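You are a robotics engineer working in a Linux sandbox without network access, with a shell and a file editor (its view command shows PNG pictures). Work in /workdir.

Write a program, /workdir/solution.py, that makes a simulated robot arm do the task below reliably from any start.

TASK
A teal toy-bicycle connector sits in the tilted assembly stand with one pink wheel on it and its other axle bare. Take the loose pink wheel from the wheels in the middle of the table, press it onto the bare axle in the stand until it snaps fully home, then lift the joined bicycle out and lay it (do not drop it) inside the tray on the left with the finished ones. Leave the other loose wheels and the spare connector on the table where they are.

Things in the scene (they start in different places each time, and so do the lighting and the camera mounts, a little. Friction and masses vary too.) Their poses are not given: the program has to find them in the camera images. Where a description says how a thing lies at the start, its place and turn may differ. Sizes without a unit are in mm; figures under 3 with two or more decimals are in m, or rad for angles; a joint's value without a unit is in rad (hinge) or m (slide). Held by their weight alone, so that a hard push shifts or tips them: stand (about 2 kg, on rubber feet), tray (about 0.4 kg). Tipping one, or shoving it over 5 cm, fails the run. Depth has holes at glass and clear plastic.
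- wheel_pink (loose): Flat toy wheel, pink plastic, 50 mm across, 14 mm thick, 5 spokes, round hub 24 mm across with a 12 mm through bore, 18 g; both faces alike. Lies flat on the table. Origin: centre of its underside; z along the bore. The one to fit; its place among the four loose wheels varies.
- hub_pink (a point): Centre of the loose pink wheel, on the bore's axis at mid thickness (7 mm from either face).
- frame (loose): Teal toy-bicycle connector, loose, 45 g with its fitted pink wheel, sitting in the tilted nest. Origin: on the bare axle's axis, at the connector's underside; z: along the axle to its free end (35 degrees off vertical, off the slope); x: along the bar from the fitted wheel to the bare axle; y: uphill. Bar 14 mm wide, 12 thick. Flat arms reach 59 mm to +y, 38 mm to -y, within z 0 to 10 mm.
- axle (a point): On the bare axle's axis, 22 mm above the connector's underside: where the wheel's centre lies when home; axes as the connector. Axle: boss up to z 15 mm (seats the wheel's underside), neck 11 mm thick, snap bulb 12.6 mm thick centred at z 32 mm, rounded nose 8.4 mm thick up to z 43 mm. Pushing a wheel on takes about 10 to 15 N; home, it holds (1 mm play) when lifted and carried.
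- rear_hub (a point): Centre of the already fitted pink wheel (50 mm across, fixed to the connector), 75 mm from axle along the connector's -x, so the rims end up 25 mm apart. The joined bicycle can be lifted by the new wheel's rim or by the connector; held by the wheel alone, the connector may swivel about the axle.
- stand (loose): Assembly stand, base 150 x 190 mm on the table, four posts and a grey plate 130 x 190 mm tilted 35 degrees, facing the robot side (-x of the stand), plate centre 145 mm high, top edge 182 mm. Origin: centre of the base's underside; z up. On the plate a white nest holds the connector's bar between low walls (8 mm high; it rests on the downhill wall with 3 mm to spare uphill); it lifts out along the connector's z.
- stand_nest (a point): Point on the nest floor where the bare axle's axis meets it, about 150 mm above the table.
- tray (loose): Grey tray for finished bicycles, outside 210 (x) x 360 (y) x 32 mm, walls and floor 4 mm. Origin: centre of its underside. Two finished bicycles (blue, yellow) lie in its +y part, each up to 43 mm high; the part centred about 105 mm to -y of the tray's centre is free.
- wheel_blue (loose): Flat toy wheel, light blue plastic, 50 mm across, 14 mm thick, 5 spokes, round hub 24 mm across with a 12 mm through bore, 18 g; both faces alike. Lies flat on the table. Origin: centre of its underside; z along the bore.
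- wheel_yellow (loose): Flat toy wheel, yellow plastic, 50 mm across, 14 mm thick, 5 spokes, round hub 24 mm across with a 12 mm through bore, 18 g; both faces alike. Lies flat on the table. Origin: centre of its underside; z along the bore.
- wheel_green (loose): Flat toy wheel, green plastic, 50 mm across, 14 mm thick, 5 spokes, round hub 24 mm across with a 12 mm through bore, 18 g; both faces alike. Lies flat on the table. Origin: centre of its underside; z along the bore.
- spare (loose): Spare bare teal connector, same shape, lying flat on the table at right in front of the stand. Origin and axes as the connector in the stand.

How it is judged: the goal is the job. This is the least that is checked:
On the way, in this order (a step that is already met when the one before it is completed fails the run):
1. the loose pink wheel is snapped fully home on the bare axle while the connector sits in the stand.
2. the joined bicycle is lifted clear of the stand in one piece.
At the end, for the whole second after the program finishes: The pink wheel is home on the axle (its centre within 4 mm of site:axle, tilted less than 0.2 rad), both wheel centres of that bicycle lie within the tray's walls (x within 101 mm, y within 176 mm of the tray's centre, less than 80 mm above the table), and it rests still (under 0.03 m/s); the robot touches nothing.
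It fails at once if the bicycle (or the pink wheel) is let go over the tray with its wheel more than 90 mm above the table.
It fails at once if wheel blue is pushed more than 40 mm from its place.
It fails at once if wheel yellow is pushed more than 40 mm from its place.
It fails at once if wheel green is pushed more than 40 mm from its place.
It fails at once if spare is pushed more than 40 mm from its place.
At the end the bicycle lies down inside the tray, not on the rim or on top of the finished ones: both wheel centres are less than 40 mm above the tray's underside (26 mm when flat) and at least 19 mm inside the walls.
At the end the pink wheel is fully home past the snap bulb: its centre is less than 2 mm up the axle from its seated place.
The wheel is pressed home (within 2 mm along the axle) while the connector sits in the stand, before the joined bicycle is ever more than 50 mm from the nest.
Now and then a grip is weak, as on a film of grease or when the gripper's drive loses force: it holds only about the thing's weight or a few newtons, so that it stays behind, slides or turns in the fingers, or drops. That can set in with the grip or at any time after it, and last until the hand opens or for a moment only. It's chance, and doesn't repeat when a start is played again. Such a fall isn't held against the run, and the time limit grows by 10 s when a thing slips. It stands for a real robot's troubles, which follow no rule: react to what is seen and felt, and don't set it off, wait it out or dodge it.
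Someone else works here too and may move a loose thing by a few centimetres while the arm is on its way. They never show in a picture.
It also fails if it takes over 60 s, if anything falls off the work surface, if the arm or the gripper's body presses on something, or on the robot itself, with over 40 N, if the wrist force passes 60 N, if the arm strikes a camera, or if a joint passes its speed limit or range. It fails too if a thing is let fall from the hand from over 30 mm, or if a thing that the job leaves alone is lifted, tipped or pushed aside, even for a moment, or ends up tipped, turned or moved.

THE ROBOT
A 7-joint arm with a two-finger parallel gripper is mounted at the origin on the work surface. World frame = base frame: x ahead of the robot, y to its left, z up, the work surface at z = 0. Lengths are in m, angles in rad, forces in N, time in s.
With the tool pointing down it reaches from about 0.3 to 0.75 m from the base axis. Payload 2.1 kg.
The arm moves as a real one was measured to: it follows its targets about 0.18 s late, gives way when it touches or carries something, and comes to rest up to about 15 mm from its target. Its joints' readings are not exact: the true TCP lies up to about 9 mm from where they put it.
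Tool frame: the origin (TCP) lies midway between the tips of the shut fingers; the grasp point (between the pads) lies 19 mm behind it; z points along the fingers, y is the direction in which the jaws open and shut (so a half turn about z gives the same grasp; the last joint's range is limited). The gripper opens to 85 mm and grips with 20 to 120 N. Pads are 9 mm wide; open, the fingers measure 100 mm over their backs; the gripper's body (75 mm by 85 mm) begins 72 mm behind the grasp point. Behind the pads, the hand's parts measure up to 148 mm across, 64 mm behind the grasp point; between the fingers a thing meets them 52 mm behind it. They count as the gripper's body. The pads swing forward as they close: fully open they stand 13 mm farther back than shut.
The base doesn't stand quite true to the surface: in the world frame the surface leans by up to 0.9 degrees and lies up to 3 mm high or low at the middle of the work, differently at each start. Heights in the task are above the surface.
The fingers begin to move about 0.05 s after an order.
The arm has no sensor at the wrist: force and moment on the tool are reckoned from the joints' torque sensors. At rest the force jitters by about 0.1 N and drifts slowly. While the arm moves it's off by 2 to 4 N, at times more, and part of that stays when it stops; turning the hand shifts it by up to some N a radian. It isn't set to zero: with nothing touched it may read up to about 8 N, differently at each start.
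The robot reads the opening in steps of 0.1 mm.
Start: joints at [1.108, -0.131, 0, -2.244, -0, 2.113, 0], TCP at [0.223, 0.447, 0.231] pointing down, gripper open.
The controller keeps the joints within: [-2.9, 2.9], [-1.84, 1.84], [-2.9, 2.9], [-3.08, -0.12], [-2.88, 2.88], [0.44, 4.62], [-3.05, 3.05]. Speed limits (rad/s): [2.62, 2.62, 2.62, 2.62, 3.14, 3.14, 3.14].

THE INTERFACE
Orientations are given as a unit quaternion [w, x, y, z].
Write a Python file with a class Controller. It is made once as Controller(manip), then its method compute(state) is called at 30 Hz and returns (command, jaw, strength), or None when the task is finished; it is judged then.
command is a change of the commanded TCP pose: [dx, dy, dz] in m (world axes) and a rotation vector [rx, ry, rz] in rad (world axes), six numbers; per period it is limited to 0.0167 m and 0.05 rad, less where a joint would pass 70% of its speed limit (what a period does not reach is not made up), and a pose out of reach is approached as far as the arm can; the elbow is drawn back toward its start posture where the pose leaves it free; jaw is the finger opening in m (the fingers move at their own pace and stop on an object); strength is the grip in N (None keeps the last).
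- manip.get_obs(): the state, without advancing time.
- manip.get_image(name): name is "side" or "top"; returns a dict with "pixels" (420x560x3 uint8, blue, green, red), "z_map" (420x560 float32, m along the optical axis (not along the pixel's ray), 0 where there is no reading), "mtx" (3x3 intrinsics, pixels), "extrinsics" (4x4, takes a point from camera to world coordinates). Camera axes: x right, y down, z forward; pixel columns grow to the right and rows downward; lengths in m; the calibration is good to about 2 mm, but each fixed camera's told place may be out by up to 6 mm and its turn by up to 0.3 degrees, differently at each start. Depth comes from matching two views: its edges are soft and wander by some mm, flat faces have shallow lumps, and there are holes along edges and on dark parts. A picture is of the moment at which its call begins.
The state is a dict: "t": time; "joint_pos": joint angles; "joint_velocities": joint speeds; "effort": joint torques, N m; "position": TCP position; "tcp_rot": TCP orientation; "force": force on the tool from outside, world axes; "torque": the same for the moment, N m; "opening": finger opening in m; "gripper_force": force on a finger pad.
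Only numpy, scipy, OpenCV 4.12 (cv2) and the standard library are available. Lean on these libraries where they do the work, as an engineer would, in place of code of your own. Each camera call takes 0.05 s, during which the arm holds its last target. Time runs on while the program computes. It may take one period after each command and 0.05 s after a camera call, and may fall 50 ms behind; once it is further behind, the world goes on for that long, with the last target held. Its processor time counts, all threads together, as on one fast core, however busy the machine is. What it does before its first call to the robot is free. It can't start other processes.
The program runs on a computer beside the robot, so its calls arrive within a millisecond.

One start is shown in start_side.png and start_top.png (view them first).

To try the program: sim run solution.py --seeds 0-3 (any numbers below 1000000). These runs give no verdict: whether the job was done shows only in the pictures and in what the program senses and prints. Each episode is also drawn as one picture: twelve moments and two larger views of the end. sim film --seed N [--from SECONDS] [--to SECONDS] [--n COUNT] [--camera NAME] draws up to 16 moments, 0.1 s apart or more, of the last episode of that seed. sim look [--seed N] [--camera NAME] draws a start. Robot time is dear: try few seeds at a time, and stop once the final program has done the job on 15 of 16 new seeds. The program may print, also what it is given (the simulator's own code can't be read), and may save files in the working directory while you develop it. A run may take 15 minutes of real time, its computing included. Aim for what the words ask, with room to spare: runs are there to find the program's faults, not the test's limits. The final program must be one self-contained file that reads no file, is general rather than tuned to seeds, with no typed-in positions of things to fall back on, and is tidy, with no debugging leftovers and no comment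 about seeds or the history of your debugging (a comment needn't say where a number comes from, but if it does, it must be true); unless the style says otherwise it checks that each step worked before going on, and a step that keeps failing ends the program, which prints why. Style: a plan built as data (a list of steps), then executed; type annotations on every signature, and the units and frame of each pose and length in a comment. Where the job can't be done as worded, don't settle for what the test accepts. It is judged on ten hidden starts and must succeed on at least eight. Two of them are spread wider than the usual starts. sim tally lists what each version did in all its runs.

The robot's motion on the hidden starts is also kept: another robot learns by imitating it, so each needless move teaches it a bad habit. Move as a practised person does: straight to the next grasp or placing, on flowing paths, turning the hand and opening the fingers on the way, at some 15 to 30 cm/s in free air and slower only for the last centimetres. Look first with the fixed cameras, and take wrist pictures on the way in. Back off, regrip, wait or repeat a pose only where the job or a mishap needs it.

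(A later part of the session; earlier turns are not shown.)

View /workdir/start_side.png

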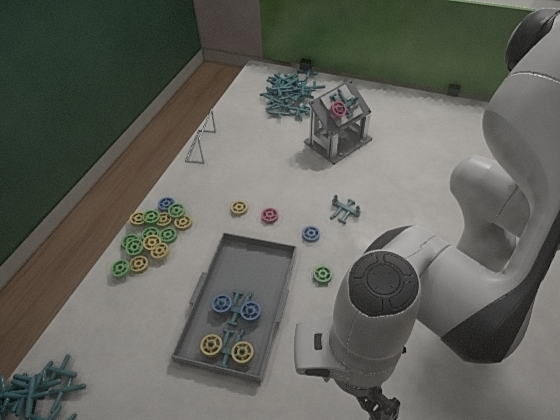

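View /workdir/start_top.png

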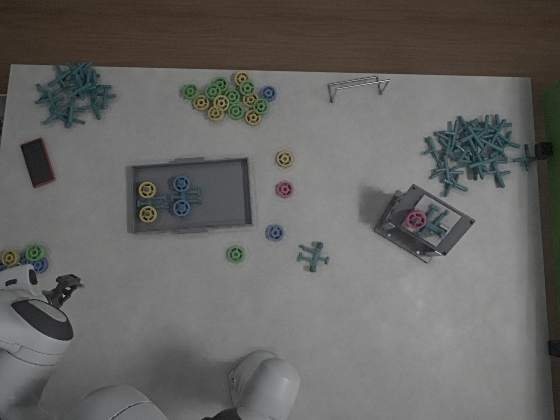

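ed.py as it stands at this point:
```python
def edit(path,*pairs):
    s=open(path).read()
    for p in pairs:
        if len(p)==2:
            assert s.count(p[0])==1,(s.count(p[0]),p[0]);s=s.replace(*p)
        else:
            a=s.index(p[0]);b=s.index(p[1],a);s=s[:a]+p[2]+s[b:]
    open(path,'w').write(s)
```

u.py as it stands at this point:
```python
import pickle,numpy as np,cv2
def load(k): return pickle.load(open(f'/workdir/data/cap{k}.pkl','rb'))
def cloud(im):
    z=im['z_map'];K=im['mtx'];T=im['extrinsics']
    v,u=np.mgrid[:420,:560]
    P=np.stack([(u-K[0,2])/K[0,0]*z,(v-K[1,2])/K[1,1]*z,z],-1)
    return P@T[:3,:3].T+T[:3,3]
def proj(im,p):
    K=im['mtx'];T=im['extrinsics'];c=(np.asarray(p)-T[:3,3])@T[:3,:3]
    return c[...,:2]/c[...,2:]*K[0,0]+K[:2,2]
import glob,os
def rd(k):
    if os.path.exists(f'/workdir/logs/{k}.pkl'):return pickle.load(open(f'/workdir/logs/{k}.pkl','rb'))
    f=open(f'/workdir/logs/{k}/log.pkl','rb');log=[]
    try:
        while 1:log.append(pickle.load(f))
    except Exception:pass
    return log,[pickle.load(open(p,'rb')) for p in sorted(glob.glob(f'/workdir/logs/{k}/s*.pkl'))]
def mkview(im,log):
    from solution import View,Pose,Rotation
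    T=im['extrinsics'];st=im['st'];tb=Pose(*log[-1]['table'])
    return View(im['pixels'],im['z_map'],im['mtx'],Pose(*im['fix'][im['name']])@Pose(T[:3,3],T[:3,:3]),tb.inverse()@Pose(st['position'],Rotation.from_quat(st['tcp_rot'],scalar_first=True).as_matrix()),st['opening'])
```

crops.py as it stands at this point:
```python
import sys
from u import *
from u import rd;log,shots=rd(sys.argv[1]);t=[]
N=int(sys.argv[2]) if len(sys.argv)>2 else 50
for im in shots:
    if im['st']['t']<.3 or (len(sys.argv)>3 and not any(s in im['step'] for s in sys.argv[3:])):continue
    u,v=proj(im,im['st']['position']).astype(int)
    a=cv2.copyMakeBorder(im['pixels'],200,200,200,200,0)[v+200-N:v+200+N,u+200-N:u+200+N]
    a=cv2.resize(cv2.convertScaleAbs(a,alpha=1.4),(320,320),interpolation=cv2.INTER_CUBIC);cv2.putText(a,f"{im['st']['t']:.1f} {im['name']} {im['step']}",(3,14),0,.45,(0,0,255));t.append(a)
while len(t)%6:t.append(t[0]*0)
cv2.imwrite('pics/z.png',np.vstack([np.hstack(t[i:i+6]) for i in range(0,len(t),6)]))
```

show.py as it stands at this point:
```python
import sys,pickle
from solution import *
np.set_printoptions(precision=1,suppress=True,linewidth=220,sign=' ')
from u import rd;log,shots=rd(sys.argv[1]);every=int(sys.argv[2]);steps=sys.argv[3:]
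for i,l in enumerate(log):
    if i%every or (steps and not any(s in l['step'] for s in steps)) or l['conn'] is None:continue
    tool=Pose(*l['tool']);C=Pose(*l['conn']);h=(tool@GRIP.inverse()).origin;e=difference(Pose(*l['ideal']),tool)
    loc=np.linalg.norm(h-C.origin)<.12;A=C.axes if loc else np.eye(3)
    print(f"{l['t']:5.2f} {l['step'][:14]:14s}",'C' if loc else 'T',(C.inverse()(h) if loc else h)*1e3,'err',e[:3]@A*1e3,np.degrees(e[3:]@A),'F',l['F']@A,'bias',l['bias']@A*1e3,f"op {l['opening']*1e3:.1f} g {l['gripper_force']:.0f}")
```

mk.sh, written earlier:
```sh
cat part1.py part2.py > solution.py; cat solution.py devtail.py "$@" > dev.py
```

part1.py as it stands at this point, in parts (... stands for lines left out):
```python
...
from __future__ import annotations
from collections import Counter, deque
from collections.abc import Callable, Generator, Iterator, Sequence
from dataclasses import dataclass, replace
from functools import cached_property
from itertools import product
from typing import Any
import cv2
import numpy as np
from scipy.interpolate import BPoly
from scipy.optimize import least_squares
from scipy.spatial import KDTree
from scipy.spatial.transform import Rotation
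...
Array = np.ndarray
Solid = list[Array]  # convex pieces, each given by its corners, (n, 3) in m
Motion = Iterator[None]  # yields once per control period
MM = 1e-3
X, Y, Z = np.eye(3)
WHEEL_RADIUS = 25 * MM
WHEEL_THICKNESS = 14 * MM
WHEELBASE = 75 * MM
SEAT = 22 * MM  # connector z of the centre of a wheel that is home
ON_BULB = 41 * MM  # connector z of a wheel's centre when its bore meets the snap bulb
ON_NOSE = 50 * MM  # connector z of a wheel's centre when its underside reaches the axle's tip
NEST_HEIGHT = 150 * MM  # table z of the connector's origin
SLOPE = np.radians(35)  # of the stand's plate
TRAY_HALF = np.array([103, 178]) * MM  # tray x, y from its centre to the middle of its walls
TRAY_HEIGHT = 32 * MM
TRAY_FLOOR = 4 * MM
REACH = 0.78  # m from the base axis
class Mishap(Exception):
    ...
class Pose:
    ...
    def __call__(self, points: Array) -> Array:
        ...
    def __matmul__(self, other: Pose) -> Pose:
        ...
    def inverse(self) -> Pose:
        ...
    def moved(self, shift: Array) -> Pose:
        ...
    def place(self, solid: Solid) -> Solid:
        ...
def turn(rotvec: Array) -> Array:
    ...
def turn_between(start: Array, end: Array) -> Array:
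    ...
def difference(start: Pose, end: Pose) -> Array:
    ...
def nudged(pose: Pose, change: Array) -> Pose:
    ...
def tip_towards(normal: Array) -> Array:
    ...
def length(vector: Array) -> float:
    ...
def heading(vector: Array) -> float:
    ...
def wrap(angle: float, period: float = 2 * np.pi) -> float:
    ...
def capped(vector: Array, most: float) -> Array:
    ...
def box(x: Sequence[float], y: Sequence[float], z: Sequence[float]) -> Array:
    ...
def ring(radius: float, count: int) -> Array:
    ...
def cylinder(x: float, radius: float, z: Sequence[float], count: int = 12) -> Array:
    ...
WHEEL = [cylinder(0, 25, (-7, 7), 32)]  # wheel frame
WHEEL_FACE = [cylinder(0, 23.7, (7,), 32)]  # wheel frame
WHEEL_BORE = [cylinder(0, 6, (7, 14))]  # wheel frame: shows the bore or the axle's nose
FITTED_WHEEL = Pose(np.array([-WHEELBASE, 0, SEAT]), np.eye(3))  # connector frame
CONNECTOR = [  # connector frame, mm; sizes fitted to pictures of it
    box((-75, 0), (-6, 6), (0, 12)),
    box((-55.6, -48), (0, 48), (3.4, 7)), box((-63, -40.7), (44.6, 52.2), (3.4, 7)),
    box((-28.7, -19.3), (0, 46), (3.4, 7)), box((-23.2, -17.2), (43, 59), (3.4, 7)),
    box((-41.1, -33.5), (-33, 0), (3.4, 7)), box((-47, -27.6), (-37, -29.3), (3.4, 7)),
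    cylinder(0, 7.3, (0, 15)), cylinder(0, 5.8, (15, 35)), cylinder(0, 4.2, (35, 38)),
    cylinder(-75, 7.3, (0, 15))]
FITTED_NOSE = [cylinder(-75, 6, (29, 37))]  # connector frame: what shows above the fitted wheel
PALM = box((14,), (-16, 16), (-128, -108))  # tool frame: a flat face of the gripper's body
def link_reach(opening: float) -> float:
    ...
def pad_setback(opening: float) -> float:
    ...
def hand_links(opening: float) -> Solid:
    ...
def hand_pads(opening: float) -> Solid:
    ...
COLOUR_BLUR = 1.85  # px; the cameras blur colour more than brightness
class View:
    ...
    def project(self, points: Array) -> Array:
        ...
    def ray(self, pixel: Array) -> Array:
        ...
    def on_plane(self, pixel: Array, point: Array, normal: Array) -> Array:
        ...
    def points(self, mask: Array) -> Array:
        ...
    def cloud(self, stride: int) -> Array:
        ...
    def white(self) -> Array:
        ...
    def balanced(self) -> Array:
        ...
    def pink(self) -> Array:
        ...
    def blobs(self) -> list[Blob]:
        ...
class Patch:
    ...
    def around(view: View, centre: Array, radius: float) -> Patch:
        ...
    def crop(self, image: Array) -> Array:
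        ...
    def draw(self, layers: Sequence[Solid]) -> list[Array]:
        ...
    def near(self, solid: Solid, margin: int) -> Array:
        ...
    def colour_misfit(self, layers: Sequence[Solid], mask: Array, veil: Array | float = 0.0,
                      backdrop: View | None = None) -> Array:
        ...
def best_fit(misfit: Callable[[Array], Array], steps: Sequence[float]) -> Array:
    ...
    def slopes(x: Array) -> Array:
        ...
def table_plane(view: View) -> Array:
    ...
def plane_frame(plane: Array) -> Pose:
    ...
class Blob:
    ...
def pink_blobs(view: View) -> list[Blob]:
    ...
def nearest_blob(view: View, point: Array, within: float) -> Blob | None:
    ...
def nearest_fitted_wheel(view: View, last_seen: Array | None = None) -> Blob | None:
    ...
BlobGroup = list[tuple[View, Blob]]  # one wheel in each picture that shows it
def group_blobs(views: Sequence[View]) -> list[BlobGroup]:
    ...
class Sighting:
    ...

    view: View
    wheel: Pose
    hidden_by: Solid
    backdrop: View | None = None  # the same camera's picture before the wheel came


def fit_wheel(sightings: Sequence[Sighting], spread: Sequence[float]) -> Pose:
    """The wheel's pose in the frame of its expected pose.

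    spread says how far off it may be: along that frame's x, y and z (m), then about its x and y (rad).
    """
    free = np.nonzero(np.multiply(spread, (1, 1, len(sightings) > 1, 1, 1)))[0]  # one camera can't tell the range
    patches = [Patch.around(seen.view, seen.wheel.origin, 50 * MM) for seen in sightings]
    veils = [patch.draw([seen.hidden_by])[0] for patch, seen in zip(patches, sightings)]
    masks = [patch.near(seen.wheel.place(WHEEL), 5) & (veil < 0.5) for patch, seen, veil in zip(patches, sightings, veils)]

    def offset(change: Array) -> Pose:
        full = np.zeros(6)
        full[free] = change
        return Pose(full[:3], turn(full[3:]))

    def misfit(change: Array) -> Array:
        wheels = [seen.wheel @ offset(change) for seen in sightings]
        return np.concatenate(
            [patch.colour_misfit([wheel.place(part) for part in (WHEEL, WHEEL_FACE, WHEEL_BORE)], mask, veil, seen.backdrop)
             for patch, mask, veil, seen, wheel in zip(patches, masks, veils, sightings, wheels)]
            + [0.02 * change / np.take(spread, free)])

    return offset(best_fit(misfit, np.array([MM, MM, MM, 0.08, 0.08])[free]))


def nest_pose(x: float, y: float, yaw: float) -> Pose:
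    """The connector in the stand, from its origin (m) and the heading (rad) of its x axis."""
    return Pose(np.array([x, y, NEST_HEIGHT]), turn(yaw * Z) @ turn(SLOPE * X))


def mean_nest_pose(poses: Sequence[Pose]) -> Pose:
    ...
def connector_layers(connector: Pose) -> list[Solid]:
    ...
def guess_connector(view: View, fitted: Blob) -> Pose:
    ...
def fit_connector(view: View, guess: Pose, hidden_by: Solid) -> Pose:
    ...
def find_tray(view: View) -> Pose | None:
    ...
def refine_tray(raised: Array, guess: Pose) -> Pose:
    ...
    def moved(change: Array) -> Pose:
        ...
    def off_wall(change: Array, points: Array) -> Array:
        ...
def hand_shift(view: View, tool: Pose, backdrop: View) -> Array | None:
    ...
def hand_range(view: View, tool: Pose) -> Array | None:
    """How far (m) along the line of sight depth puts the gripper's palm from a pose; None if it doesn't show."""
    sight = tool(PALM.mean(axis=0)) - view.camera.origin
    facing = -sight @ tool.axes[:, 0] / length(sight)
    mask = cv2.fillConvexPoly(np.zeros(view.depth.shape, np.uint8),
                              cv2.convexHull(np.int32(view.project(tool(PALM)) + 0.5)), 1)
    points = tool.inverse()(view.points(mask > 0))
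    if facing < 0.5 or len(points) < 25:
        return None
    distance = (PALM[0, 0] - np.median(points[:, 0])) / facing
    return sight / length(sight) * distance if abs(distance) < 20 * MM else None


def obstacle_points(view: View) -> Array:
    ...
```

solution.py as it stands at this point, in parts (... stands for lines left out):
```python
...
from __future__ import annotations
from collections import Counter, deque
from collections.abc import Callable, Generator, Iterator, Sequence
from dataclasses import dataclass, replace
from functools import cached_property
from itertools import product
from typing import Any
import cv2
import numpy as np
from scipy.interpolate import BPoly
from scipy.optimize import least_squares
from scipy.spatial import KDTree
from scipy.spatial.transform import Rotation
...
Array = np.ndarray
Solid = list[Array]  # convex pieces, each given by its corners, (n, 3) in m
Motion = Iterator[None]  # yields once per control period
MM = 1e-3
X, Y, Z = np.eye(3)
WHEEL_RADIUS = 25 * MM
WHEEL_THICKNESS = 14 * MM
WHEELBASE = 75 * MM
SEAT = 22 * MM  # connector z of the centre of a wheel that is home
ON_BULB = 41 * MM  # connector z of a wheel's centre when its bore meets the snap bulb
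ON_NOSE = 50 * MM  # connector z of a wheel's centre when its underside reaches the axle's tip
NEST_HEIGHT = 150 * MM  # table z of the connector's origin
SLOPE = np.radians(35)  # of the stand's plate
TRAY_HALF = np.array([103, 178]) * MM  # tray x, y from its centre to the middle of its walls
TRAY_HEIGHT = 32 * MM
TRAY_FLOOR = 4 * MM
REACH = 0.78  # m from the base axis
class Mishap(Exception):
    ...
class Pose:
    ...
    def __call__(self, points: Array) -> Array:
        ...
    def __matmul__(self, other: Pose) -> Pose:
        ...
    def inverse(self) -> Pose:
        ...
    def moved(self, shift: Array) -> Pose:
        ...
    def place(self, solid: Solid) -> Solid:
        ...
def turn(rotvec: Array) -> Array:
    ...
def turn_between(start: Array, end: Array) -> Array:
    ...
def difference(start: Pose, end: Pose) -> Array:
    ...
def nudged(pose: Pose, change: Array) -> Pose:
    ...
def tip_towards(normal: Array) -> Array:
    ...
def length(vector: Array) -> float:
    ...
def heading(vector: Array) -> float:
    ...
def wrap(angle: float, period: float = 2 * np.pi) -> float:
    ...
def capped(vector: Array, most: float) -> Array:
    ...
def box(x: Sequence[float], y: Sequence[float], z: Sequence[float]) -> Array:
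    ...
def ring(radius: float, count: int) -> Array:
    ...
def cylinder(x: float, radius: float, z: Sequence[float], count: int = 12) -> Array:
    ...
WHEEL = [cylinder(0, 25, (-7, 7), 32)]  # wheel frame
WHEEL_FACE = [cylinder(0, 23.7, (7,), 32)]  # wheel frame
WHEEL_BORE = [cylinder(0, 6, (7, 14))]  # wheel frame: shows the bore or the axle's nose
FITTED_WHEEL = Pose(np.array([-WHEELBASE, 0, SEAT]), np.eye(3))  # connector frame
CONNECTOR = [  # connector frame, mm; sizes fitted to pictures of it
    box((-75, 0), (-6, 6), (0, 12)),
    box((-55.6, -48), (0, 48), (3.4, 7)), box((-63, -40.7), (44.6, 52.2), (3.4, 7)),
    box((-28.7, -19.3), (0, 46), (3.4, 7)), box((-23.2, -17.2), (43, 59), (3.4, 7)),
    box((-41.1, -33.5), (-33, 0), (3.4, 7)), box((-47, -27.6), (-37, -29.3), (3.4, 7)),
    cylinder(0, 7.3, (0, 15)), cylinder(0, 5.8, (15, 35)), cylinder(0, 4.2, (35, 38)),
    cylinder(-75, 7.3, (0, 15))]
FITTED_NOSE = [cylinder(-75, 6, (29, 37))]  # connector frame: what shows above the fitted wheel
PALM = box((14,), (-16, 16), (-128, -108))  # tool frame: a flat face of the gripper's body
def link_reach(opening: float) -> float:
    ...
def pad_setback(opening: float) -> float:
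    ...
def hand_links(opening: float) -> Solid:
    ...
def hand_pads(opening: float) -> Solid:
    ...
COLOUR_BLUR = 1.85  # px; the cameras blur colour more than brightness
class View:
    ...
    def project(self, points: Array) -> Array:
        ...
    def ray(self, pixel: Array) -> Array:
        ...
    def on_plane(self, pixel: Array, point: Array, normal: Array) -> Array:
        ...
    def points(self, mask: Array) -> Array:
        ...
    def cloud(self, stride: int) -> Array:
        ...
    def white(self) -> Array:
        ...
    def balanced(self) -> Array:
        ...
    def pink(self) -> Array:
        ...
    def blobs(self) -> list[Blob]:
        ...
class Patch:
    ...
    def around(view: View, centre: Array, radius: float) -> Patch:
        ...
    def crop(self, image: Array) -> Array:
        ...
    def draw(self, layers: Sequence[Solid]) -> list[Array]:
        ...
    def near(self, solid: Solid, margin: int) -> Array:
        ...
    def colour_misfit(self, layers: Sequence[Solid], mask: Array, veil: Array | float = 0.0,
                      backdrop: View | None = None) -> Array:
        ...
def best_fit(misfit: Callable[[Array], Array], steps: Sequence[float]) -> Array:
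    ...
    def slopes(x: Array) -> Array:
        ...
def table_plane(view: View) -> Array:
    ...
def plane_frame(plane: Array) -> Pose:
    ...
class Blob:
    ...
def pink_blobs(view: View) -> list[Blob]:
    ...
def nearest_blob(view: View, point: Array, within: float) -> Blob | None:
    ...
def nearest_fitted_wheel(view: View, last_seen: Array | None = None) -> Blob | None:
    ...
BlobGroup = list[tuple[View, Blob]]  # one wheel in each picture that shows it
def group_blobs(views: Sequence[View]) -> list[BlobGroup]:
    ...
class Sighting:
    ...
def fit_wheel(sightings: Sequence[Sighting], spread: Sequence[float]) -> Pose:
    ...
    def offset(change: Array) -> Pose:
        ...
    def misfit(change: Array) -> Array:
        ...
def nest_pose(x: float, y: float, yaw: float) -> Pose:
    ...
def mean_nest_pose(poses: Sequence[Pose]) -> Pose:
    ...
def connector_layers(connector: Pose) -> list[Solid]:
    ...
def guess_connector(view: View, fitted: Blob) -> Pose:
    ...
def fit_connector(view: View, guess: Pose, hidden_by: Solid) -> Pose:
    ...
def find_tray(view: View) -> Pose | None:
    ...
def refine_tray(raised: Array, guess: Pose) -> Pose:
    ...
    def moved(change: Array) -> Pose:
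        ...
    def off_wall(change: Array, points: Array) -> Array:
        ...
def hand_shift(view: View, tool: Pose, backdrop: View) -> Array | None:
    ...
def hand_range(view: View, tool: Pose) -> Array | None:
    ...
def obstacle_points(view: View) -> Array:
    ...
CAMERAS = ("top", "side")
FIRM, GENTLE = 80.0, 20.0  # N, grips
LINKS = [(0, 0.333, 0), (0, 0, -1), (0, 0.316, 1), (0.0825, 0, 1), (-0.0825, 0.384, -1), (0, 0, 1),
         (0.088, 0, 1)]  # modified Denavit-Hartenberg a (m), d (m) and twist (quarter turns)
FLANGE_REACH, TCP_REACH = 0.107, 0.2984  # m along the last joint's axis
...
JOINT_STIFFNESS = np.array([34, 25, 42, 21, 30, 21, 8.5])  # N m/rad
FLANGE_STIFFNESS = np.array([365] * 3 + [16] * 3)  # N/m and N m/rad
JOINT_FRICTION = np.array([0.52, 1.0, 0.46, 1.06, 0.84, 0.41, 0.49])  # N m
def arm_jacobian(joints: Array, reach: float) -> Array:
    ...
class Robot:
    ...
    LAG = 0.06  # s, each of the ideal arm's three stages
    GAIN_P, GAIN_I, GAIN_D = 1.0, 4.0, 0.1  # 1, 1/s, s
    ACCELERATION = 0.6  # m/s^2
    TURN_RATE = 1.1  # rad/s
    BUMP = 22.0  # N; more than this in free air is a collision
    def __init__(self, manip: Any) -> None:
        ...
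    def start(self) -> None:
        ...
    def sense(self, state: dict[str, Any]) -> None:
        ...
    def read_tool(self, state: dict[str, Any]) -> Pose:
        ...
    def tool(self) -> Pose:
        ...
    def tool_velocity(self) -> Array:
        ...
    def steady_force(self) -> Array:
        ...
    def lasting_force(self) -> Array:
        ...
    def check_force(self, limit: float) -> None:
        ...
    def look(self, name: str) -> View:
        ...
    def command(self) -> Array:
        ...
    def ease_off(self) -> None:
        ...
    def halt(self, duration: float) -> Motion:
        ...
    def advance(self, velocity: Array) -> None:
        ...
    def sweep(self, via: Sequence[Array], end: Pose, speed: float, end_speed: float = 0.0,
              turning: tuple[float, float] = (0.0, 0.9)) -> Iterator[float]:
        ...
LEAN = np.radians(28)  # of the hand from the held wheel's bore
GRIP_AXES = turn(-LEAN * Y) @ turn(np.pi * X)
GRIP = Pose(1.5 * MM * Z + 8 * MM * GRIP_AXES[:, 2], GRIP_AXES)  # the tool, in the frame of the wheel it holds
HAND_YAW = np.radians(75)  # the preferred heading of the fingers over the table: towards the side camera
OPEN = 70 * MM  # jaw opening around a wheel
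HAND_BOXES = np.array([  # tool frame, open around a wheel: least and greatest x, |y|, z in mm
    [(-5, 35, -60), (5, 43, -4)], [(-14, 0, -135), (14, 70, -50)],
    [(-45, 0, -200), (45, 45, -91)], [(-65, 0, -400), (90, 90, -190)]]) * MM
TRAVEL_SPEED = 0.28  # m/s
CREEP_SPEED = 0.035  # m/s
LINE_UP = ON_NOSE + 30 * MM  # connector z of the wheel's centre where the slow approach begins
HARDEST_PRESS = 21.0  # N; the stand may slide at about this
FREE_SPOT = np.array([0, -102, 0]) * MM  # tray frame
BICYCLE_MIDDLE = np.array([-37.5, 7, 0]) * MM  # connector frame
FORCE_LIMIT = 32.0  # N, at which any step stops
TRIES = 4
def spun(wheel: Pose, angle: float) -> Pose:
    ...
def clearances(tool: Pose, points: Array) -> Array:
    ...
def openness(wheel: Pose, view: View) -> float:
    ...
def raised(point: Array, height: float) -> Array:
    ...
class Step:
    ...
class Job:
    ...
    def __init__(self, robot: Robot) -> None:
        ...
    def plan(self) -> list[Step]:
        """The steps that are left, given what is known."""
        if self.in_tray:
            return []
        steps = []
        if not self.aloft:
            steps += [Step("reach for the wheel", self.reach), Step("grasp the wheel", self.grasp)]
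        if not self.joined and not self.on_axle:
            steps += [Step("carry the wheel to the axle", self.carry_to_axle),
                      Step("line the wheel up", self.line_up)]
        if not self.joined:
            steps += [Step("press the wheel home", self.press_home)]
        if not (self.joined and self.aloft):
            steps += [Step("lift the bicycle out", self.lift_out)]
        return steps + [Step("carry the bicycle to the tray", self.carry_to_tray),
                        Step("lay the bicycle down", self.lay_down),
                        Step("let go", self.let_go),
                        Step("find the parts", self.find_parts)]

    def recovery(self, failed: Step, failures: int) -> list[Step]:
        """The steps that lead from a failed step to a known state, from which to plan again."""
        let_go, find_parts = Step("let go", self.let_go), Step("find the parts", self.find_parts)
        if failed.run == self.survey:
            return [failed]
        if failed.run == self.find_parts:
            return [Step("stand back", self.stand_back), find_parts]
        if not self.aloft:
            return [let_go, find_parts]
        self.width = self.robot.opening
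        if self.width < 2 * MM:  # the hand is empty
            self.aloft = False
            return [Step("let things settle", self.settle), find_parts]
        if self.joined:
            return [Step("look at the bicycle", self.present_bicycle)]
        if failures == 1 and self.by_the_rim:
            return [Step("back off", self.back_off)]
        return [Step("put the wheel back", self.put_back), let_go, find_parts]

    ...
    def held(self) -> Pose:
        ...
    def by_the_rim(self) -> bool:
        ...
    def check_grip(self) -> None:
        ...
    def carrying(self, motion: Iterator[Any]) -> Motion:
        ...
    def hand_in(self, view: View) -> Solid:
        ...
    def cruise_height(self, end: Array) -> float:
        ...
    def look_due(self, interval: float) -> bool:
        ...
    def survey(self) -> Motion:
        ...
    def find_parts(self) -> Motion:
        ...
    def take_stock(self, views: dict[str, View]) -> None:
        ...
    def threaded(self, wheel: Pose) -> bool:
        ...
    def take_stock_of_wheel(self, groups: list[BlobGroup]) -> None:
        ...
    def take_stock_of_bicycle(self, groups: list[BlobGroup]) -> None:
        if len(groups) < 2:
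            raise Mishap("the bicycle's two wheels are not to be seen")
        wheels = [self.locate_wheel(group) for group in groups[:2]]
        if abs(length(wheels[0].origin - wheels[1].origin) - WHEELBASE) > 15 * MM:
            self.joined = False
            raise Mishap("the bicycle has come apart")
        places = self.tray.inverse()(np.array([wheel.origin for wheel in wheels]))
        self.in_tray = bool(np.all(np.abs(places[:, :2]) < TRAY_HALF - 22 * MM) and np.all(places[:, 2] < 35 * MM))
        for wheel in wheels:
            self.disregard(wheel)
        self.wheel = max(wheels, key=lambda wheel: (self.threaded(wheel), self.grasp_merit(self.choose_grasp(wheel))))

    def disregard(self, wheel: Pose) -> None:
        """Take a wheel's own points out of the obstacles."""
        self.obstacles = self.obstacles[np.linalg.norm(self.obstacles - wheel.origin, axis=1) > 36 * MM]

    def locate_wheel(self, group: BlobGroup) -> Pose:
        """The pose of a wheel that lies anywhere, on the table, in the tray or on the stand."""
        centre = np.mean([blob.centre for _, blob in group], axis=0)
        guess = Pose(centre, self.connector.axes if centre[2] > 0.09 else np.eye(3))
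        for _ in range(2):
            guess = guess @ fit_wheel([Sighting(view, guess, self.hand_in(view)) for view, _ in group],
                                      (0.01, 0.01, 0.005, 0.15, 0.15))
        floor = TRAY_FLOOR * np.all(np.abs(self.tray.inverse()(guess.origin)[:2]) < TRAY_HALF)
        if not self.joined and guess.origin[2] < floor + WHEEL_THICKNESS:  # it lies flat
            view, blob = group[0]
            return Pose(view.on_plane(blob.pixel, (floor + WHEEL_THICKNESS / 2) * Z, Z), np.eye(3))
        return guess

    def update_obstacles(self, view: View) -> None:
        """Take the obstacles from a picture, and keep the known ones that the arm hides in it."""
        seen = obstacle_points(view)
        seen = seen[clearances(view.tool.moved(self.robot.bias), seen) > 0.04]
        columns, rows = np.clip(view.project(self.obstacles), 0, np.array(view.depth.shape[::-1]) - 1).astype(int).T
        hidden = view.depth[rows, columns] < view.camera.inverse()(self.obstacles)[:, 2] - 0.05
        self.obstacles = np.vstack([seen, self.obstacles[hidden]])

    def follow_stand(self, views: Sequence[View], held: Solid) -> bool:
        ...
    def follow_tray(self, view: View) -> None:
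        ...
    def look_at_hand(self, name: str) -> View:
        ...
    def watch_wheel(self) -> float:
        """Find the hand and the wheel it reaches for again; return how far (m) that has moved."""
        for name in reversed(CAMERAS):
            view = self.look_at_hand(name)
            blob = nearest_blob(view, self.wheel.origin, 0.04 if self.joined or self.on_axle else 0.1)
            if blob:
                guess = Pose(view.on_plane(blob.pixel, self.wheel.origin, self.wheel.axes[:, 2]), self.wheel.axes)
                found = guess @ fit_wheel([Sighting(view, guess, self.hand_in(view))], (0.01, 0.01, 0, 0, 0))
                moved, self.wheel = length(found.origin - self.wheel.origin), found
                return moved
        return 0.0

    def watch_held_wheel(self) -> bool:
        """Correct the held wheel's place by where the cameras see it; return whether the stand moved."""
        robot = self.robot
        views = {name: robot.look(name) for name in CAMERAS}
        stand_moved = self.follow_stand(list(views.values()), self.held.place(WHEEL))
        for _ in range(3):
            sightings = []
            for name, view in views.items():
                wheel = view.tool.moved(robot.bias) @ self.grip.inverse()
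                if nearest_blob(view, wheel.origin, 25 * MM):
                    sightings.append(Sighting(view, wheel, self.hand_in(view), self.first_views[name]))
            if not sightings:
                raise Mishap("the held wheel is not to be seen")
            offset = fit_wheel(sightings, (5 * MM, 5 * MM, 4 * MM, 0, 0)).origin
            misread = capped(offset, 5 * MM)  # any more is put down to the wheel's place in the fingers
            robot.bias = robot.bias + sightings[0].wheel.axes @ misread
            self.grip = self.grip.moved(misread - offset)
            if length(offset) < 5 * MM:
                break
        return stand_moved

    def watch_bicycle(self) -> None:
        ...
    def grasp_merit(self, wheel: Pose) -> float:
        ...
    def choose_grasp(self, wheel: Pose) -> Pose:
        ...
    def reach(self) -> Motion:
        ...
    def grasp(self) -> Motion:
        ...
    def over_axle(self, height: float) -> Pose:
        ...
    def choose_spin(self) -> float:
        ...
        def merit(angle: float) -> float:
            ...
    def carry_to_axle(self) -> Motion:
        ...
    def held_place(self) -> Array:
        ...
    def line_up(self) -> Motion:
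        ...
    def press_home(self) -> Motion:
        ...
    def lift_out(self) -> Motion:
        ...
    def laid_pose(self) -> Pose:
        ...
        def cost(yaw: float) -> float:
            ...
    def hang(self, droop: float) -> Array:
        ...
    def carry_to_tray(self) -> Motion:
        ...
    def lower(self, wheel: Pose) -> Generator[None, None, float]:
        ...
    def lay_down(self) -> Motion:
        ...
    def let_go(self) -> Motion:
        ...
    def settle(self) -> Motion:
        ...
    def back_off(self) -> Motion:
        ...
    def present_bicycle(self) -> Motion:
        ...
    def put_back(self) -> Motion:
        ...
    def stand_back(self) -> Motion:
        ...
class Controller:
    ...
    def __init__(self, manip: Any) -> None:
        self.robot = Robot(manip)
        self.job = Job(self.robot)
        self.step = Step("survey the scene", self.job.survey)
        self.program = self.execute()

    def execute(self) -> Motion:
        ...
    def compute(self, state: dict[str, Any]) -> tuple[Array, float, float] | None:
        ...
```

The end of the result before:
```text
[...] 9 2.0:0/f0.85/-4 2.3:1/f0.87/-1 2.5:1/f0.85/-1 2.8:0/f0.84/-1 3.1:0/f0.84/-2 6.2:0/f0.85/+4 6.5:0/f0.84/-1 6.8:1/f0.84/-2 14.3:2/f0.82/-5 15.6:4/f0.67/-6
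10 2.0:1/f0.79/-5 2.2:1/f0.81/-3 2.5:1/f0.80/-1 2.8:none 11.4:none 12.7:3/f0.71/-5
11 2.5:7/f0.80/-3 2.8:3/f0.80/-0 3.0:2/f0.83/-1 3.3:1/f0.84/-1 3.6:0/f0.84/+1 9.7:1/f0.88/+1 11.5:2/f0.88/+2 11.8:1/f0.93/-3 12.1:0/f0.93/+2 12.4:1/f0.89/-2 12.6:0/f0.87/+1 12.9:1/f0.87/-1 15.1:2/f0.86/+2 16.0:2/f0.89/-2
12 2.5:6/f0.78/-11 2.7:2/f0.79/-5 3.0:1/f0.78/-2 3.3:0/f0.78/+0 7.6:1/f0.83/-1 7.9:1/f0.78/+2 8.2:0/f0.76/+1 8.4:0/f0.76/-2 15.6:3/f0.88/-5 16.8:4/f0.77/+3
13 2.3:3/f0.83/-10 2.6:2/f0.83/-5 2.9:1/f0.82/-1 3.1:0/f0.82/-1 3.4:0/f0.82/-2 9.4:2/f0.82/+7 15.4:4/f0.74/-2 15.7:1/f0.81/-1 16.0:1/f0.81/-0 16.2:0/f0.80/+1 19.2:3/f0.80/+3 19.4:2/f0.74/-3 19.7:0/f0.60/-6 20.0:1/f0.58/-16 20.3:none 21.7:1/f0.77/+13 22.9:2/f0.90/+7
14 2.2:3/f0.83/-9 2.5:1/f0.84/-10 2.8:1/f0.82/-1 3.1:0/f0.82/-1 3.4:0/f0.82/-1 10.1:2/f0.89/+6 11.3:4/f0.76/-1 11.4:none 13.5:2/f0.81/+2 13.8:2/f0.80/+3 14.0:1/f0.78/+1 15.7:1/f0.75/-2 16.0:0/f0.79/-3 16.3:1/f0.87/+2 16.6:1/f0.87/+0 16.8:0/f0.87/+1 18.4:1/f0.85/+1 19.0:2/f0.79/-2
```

```bash
cd /workdir && export OPENBLAS_NUM_THREADS=1 && python3 - <<'E'
from ed import edit
edit('part1.py',("facing < 0.5 or","facing < 0.6 or"),
("def fit_wheel(","def nest_pose",'''def fit_wheel(sightings: Sequence[Sighting], spread: float) -> Array:
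    """The wheel's centre (m) in the frame of its expected pose, from which it may be off by about spread (m)."""
    freedoms = 3 if len(sightings) > 1 else 2  # one camera can't tell the range
    patches = [Patch.around(seen.view, seen.wheel.origin, 50 * MM) for seen in sightings]
    veils = [patch.draw([seen.hidden_by])[0] for patch, seen in zip(patches, sightings)]
    masks = [patch.near(seen.wheel.place(WHEEL), 5) & (veil < 0.5)
             for patch, seen, veil in zip(patches, sightings, veils)]

    def misfit(change: Array) -> Array:
        parts = [0.02 * change / spread]
        for patch, mask, veil, seen in zip(patches, masks, veils, sightings):
            wheel = seen.wheel.moved(seen.wheel.axes[:, :freedoms] @ change)
            layers = [wheel.place(part) for part in (WHEEL, WHEEL_FACE, WHEEL_BORE)]
            parts.append(patch.colour_misfit(layers, mask, veil, seen.backdrop))
        return np.concatenate(parts)

    return np.eye(3, freedoms) @ best_fit(misfit, [MM] * freedoms)


'''))
edit('part2.py',
("    def locate_wheel(","    def update_obstacles",'''    def locate_wheel(self, group: BlobGroup) -> Pose:
        """The pose of a wheel, taken to lie along the plate if it is on the stand, and level elsewhere."""
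        view, blob = max(group, key=lambda seen: seen[1].share)
        if blob.centre[2] > 0.09:
            wheel = Pose(blob.centre, self.connector.axes)
            for _ in range(2):
                sightings = [Sighting(view, wheel, self.hand_in(view)) for view, _ in group]
                wheel = Pose(wheel(fit_wheel(sightings, 7 * MM)), wheel.axes)
            return wheel
        floor = TRAY_FLOOR * np.all(np.abs(self.tray.inverse()(blob.centre)[:2]) < TRAY_HALF)
        lying = floor + (SEAT if self.joined else WHEEL_THICKNESS / 2)
        height = lying if blob.centre[2] < lying + 5 * MM else blob.centre[2] + 2 * MM  # depth sinks in between spokes
        return Pose(view.on_plane(blob.pixel, height * Z, Z), np.eye(3))

'''),
("        for wheel in wheels:\n            self.disregard(wheel)\n","""        if wheels[0].origin[2] < 0.09:  # both slope as the line between them does
            line = wheels[1].origin - wheels[0].origin
            normal = np.cross(line, np.cross(Z, line))
            wheels = [Pose(wheel.origin, tip_towards(normal / length(normal))) for wheel in wheels]
        for wheel in wheels:
            self.disregard(wheel)
"""),
("                found = guess @ fit_wheel([Sighting(view, guess, self.hand_in(view))], (0.01, 0.01, 0, 0, 0))\n                moved, self.wheel = length(found.origin - self.wheel.origin), found\n",
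"                found = guess(fit_wheel([Sighting(view, guess, self.hand_in(view))], 10 * MM))\n                moved, self.wheel = length(found - self.wheel.origin), Pose(found, guess.axes)\n"),
("fit_wheel(sightings, (5 * MM, 5 * MM, 4 * MM, 0, 0)).origin","fit_wheel(sightings, 4.5 * MM)"),
)
E
sh mk.sh weak.py; cat > t14.py <<'E'
import sys
from u import *
from solution import *
np.set_printoptions(precision=1,suppress=True,linewidth=200)
exec(open('t8.py').read().split('for k')[0])
for k in range(12):
    m=M(load(k));r=Robot(m);r.sense(m.get_obs());j=Job(r);list(j.survey())
    print(k,j.wheel.origin*1e3,[(b.centre[2]*1e3).round() for v in j.first_views.values() for b in v.blobs if b.centre[2]<.09])
for k in range(4,15):
    log,shots=rd(k);print(k,[(im['name'][0],round(b.centre[2]*1e3)) for im in shots[2:] for b in mkview(im,log).blobs if b.centre[2]<.09 and b.share>.6 and im['step'] in('survey the scene','find the parts')])
E
python3 t14.py; python3 crops.py 10 50 reach grasp line press; python3 show.py 10 3 | awk '$1>2 && $1<9.8' | cut -c1-175
```

View /workdir/pics/z.png

```text
0 [429.3  33.8   7. ] [np.float64(5.0), np.float64(10.0)]
1 [484.5  -1.4   7. ] [np.float64(6.0), np.float64(6.0)]
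2 [ 480.8 -127.3    7. ] [np.float64(4.0), np.float64(8.0)]
3 [434.8  44.2   7. ] [np.float64(8.0), np.float64(8.0)]
4 [644.8  61.4   7. ] [np.float64(6.0), np.float64(7.0)]
5 [524.   39.1   7. ] [np.float64(4.0), np.float64(9.0)]
6 [ 543.  -114.1    7. ] [np.float64(7.0), np.float64(8.0)]
7 [ 511.6 -109.     7. ] [np.float64(5.0), np.float64(8.0)]
8 [421.7  39.6   7. ] [np.float64(6.0), np.float64(10.0)]
9 [469.1 -80.    7. ] [np.float64(5.0), np.float64(9.0)]
10 [491.9  88.8   7. ] [np.float64(4.0), np.float64(10.0)]
11 [442.9  67.7   7. ] [np.float64(8.0), np.float64(8.0)]
4 [('t', 4), ('s', 8), ('s', 24), ('s', 25)]
5 [('t', 5), ('s', 11), ('s', 25), ('s', 27)]
6 [('t', 5), ('s', 11), ('t', 3), ('s', 9), ('t', 4), ('s', 10), ('s', 25), ('s', 25)]
7 [('t', 6), ('s', 7), ('s', 21), ('s', 27)]
8 [('t', 7), ('s', 11), ('s', 22), ('s', 31)]
9 [('t', 7), ('s', 9), ('s', 9), ('s', 30), ('s', 24)]
10 [('t', 5), ('s', 12), ('s', 28), ('s', 24)]
11 [('t', 7), ('s', 10), ('s', 27), ('s', 24), ('s', 26), ('s', 25)]
12 [('t', 7), ('s', 9), ('t', 2), ('s', 8), ('s', 24), ('s', 27)]
13 [('t', 5), ('s', 5), ('s', 23), ('t', 34), ('t', 21), ('s', 34), ('s', 22), ('s', 23), ('s', 38), ('s', 20), ('s', 21)]
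14 [('t', 5), ('s', 8), ('t', 17), ('t', 18), ('s', 27), ('t', 17), ('t', 16), ('s', 23), ('s', 21), ('s', 23), ('s', 24)]
 2.08 reach for the  T [ 446.7  134.5  144.6] err [-12.5   2.2   2.2] [ 2.2  0.9 -0.3] F [ 0.7  4.1  0.3] bias [-0.6  1.9  1.5] op 70.0 g 0
 2.18 reach for the  T [ 455.5  121.3  128.7] err [-14.1   3.3   4. ] [ 2.2  0.9 -0.5] F [ 0.7  2.3  2.9] bias [-0.6  1.9  1.5] op 70.0 g 0
 2.33 reach for the  T [ 459.9  111.7  107.2] err [-22.3   9.3  12.1] [ 3.1  1.7 -0.8] F [-0.8  2.5  1.4] bias [-0.6  3.3  2.6] op 70.0 g 0
 2.43 reach for the  T [ 470.6  104.2   98.4] err [-15.9   8.1  19.5] [ 2.   0.6 -0.6] F [ 1.1  3.1  2.6] bias [-0.6  3.3  2.6] op 70.0 g 0
 2.53 reach for the  T [ 483.3  102.4   87.4] err [-6.   9.2 24.9] [ 1.  -0.5 -0.2] F [ 1.5  3.1  3.9] bias [-0.6  4.6  2.5] op 70.0 g 0
 2.68 grasp the whee T [ 487.    96.    56.4] err [-4.3  6.  12.4] [-1.2 -0.   0.5] F [ 1.7  4.2  2.3] bias [-0.6  4.6  2.5] op 70.0 g 0
 2.78 grasp the whee T [ 485.4   91.5   38. ] err [-5.2  3.1  2.4] [-1.7  0.5  0.6] F [ 0.5  3.8  1.2] bias [-0.6  4.6  2.5] op 70.0 g 0
 2.93 grasp the whee T [ 484.9   84.2   23. ] err [-5.3 -3.  -3. ] [-1.5  0.6  0.5] F [ 1.2  2.7  1.7] bias [-0.6  4.6  2.5] op 70.0 g 0
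 3.03 grasp the whee T [ 487.8   84.1   20.8] err [-3.  -2.8  0.2] [-0.8  0.3  0.4] F [ 0.4  3.2  2.5] bias [-0.6  4.6  2.5] op 70.0 g 0
 3.13 grasp the whee T [ 490.7   87.2   18.3] err [-0.3  0.3  2.4] [-0.1 -0.1  0.3] F [ 0.8  3.4  2.7] bias [-0.6  4.6  2.5] op 70.0 g 0
 3.23 grasp the whee T [ 490.5   87.    13.4] err [-0.6  0.2  1. ] [-0.2 -0.   0.3] F [ 1.1  3.   3.2] bias [-0.6  4.6  2.5] op 70.0 g 0
 3.33 grasp the whee T [ 489.9   87.6    9.9] err [-1.4  0.8  0.1] [-0.1  0.1  0.3] F [ 0.8  4.1  3.5] bias [-0.6  4.6  2.5] op 70.0 g 0
 3.43 grasp the whee T [ 490.5   86.9    7.3] err [-0.8  0.  -0.8] [-0.1  0.1  0.2] F [ 0.8  4.1  3.7] bias [-0.6  4.6  2.5] op 68.5 g 0
 3.53 grasp the whee T [ 490.8   86.7    5.5] err [-0.4 -0.2 -1.8] [-0.1  0.1 -0. ] F [ 1.6  4.   3.8] bias [-0.6  4.6  2.5] op 54.1 g 1
 3.63 grasp the whee T [ 494.5   85.6    7.9] err [ 3.4 -1.3  0.8] [-0.1 -0.4 -0.2] F [ 1.8  3.8  2.8] bias [-0.6  4.6  2.5] op 46.1 g 82
 3.73 carry the whee T [ 493.    88.1    7.7] err [ 1.8  1.2  0.5] [ 0.3 -0.2  0.2] F [ 2.   3.6  2.9] bias [-0.6  4.6  2.5] op 46.1 g 82
 3.83 carry the whee T [ 492.8   88.1    7. ] err [ 1.6  1.2 -1.9] [ 0.1 -0.2  0.2] F [ 1.8  3.8  2.8] bias [-0.6  4.6  2.5] op 46.1 g 83
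 3.93 carry the whee T [ 492.3   87.1    9.7] err [ 1.1  0.5 -5. ] [-0.2  0.1  0.3] F [ 2.1  4.   1.8] bias [-0.6  4.6  2.5] op 46.1 g 82
 4.03 carry the whee T [ 492.6   85.2   17.7] err [ 1.5 -0.3 -7.9] [-0.4  0.3  0.4] F [ 1.4  3.3 -0.3] bias [-0.6  4.6  2.5] op 46.1 g 82
 4.13 carry the whee T [ 493.6   82.6   32.8] err [ 3.   0.1 -9.3] [-0.6  0.4  0.5] F [ 1.7  4.1 -0.2] bias [-0.6  4.6  2.5] op 46.1 g 82
 4.23 carry the whee T [ 495.    76.9   54.5] err [ 5.3  1.  -8.6] [-0.7  0.5  0.5] F [ 1.1  5.5  1. ] bias [-0.6  4.6  2.5] op 46.1 g 82
 4.33 carry the whee T [ 496.    66.3   80.9] err [ 7.9  1.1 -5.4] [-0.7  0.5  0.4] F [ 1.5  5.2  2.2] bias [-0.6  4.6  2.5] op 46.1 g 82
 4.43 carry the whee T [ 495.4   50.9  108. ] err [ 9.3  0.2 -1. ] [-0.5  0.3  0. ] F [ 1.4  3.6  1.5] bias [-0.6  4.6  2.5] op 46.1 g 82
 4.53 carry the whee T [ 492.3   32.2  132.2] err [ 8.7 -1.   2.2] [-0.3  0.1 -0.3] F [ 0.8  3.3  1.6] bias [-0.6  4.6  2.5] op 46.1 g 82
 4.63 carry the whee T [ 487.9   11.6  152.7] err [ 6.9 -1.5  3.8] [-0.   0.2 -0.9] F [-0.3  4.5  0.1] bias [-0.6  4.6  2.5] op 46.1 g 82
 4.73 carry the whee T [483.2 -10.  169.9] err [ 5.1 -1.1  4.3] [ 0.1  0.2 -1.1] F [ 0.1  3.7 -0.3] bias [-0.6  4.6  2.5] op 46.1 g 82
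 4.83 carry the whee T [477.4 -32.6 184.5] err [ 2.2 -0.2  4.3] [ 0.4  0.4 -1. ] F [ 0.7  3.9  1.7] bias [-0.6  4.6  2.5] op 46.1 g 82
 4.93 carry the whee T [472.4 -57.1 197.3] err [ 0.1 -0.1  4.3] [ 0.7  0.5 -1. ] F [ 1.5  4.3  0.6] bias [-0.6  4.6  2.5] op 46.1 g 82
 5.03 carry the whee T [467.9 -82.2 208.1] err [-1.6  0.2  4.1] [ 0.8  0.5 -0.9] F [ 0.8  3.1  1.4] bias [-0.6  4.6  2.5] op 46.1 g 82
 5.13 carry the whee T [ 462.6 -106.5  215.9] err [-4.3  2.1  2.4] [ 0.8  0.5 -0.8] F [ 0.1  3.9  2. ] bias [-0.6  4.6  2.5] op 46.1 g 82
 5.23 carry the whee T [ 458.3 -131.3  222.7] err [-6.1  3.9  1.3] [ 0.8  0.6 -0.6] F [ 0.1  3.5  1.5] bias [-0.6  4.6  2.5] op 46.1 g 82
 5.33 carry the whee T [ 455.7 -156.4  230. ] err [-6.6  6.   2.2] [ 1.   0.3 -0.4] F [ 2.1  4.3  1.4] bias [-0.6  4.6  2.5] op 46.1 g 82
 5.43 carry the whee T [ 453.5 -181.9  236.2] err [-7.1  7.6  3.7] [ 1.3 -0.2 -0.3] F [ 2.4  5.7  1.5] bias [-0.6  4.6  2.5] op 46.1 g 82
 5.53 carry the whee T [ 451.1 -208.1  239.9] err [-8.4  7.3  4.5] [ 1.6 -0.6 -0.3] F [ 0.3  3.9  1.6] bias [-0.6  4.6  2.5] op 46.1 g 82
 5.63 carry the whee T [ 449.4 -233.2  241.2] err [-9.7  5.9  4.7] [ 1.8 -1.  -0.4] F [-1.4  2.9  2.7] bias [-0.6  4.6  2.5] op 46.1 g 82
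 5.73 carry the whee T [ 450.  -255.2  241.4] err [-9.6  4.7  5.4] [ 1.6 -1.2 -0.4] F [-1.   1.5  0.1] bias [-0.6  4.6  2.5] op 46.1 g 82
 5.83 carry the whee C [-34.4  -3.1 114.9] err [-4.8 -1.3 11.3] [ 0.8  0.1 -0.3] F [-1.9 -0.2  0.8] bias [-4.5  0.6  2.7] op 46.1 g 82
 5.93 carry the whee C [-27.8   2.7 110.6] err [-11.5   3.5  12.4] [ 0.3 -0.6  0.8] F [-4.1  2.   0. ] bias [-4.5  0.6  2.7] op 46.1 g 82
 6.03 carry the whee C [-26.2   5.2 105.1] err [-18.8   5.4  13.3] [-0.4 -0.9  1.5] F [-3.8  2.6 -0.6] bias [-4.5  0.6  2.7] op 46.1 g 82
 6.23 line the wheel C [-27.9   6.   95.9] err [-26.5   4.1  15.6] [-1.2 -0.6  1.8] F [-4.9  1.6 -0.2] bias [-5.7  4.3  2.3] op 46.1 g 82
 6.33 line the wheel C [-25.1   3.5  94.8] err [-24.5   2.5  17.7] [-1.3 -0.6  1.5] F [-4.2  1.3  0.3] bias [-5.7  4.3  2.3] op 46.1 g 82
 6.43 line the wheel C [-22.9   1.8  94.1] err [-22.7   1.4  20.9] [-1.2 -0.5  1.3] F [-5.   1.2  1.1] bias [-5.7  4.3  2.3] op 46.1 g 82
 6.63 line the wheel C [-19.1   0.8  86.1] err [-19.    0.6  20.2] [-1.  -0.5  0.8] F [-4.   2.1  1. ] bias [-5.7  4.3  2.3] op 46.1 g 82
 6.73 line the wheel C [-17.4   0.5  81.5] err [-17.4   0.4  18.4] [-0.9 -0.4  0.6] F [-3.8  1.6  1.6] bias [-5.7  4.3  2.3] op 46.1 g 82
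 6.83 line the wheel C [-14.5   0.1  75.8] err [-14.4   0.   15.8] [-0.7 -0.4  0.5] F [-3.7  1.5  0.8] bias [-5.7  4.3  2.3] op 46.1 g 82
 6.93 line the wheel C [-11.   -1.9  70.3] err [-10.9  -2.   12.6] [-0.9 -0.3  0.6] F [-3.8  1.5  0.5] bias [-5.7  4.3  2.3] op 46.1 g 82
 7.03 line the wheel C [-7.8 -0.9 65.7] err [-7.8 -1.   9.4] [-0.6 -0.1  0.3] F [-3.2  1.6  0.4] bias [-5.7  4.3  2.3] op 46.1 g 82
 7.13 line the wheel C [-5.3 -0.8 62.4] err [-5.3 -0.9  6.9] [-0.5 -0.   0.3] F [-2.9  1.4  0.1] bias [-5.7  4.3  2.3] op 46.1 g 82
 7.23 line the wheel C [-3.8 -0.  60.2] err [-3.8 -0.1  5.2] [-0.3  0.   0.1] F [-3.3  1.7  0. ] bias [-5.7  4.3  2.3] op 46.1 g 82
 7.33 line the wheel C [-2.8  0.5 58.5] err [-2.8  0.4  3.9] [-0.2 -0.   0.1] F [-3.5  2.1  1. ] bias [-5.7  4.3  2.3] op 46.1 g 82
 7.43 line the wheel C [-2.1  0.3 57.4] err [-2.1  0.3  3. ] [-0.2  0.   0.1] F [-3.4  1.8  1.5] bias [-5.7  4.3  2.3] op 46.1 g 82
 7.53 line the wheel C [-1.6  0.6 56.5] err [-1.6  0.6  2.2] [-0.1  0.  -0. ] F [-3.6  1.8  1.8] bias [-5.7  4.3  2.3] op 46.1 g 82
 7.63 line the wheel C [-1.3 -0.1 55.8] err [-1.3 -0.1  1.6] [-0.1  0.   0.1] F [-3.4  1.2  1.6] bias [-5.7  4.3  2.3] op 46.1 g 82
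 7.73 press the whee C [-1.2 -0.1 55.4] err [-1.2 -0.1  1.3] [-0.1  0.   0. ] F [-3.4  1.6  1.6] bias [-5.7  4.3  2.3] op 46.1 g 82
 7.83 press the whee C [-1.   0.1 55.2] err [-1.   0.1  1.6] [ 0.  0. -0.] F [-3.4  1.4  1.2] bias [-5.7  4.3  2.3] op 46.1 g 82
 7.93 press the whee C [-0.7 -0.1 54.6] err [-0.7 -0.1  3. ] [-0.  -0.   0.1] F [-3.5  1.3  1.8] bias [-5.7  4.3  2.3] op 46.1 g 82
 8.03 press the whee C [-0.2  0.5 52.6] err [-0.2  0.5  3.8] [ 0.  -0.1  0.1] F [-3.1  1.4  1.9] bias [-5.7  4.3  2.3] op 46.1 g 82
 8.13 press the whee C [-0.4  0.7 49.3] err [-0.4  0.7  3.9] [ 0.1 -0.   0.1] F [-3.8  1.3  1.8] bias [-5.7  4.3  2.3] op 46.1 g 82
 8.23 press the whee C [-0.  -0.  45.6] err [-0.  -0.1  3.7] [ 0.  -0.   0.1] F [-3.8  1.4  2. ] bias [-5.7  4.3  2.3] op 46.1 g 82
 8.33 press the whee C [ 0.3 -0.3 42.2] err [ 0.3 -0.3  3.7] [ 0.  0. -0.] F [-3.9  2.5  2.5] bias [-5.7  4.3  2.3] op 46.1 g 82
 8.43 press the whee C [-0.   0.4 39.2] err [-0.1  0.4  4.2] [ 0.1  0.2 -0. ] F [-4.   2.4  5.3] bias [-5.7  4.3  2.3] op 46.1 g 83
 8.53 press the whee C [  0.    0.4  37.4] err [ 0.   0.4  6. ] [ 0.1  0.2  0.1] F [-4.3  2.   5.9] bias [-5.7  4.3  2.3] op 46.1 g 83
 8.63 press the whee C [  0.1   0.4  35.3] err [ 0.1  0.4  7.3] [ 0.1  0.1  0.1] F [-4.1  2.2  5.8] bias [-5.7  4.3  2.3] op 46.1 g 83
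 8.73 press the whee C [  0.1   0.4  32.3] err [ 0.1  0.4  7.8] [ 0.1  0.1  0.1] F [-4.3  2.1  5.6] bias [-5.7  4.3  2.3] op 46.1 g 83
 8.83 press the whee C [  0.1   0.5  29.1] err [ 0.1  0.5  8. ] [ 0.1  0.   0.1] F [-3.8  1.1  5.4] bias [-5.7  4.3  2.3] op 46.1 g 83
 8.93 press the whee C [  0.2   0.5  25.7] err [ 0.2  0.5  7.7] [ 0.1  0.   0.1] F [-3.1  1.7  3.1] bias [-5.7  4.3  2.3] op 46.1 g 82
 9.03 press the whee C [  0.7   0.3  21.4] err [ 0.7  0.3  6.1] [ 0.1 -0.1  0.1] F [-1.   2.5 25.3] bias [-5.7  4.3  2.3] op 46.1 g 85
 9.13 press the whee C [  1.1   0.6  21.6] err [ 1.1  0.6  8.4] [ 0.1 -0.   0.2] F [-3.1  1.9  9.2] bias [-5.7  4.3  2.3] op 46.1 g 83
 9.23 press the whee C [  1.1   0.7  21.6] err [  1.1   0.7  10.3] [ 0.1 -0.   0.2] F [-2.7  1.6 10.2] bias [-5.7  4.3  2.3] op 46.1 g 83
 9.33 press the whee C [  1.1   0.7  21.5] err [  1.1   0.7  12. ] [ 0.1 -0.   0.2] F [-2.9  1.1 11.4] bias [-5.7  4.3  2.3] op 46.1 g 83
 9.43 press the whee C [  1.1   0.7  21.5] err [ 0.  -0.   0.1] [ 0.1 -0.   0.2] F [-3.1  0.9 13. ] bias [-5.7  4.3  2.3] op 46.1 g 83
 9.63 lift the bicyc C [ 1.9 -0.5 21.7] err [ 0.1 -0.  -0.6] [ 0.1  0.   0.1] F [-3.1  1.   5. ] bias [-5.   3.1  2.3] op 46.1 g 83
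 9.73 lift the bicyc C [ 2.  -0.3 23.4] err [ 0.4  0.2 -6. ] [ 0.1  0.1  0.1] F [-2.9  1.3 -1.1] bias [-5.   3.1  2.3] op 46.1 g 82
```

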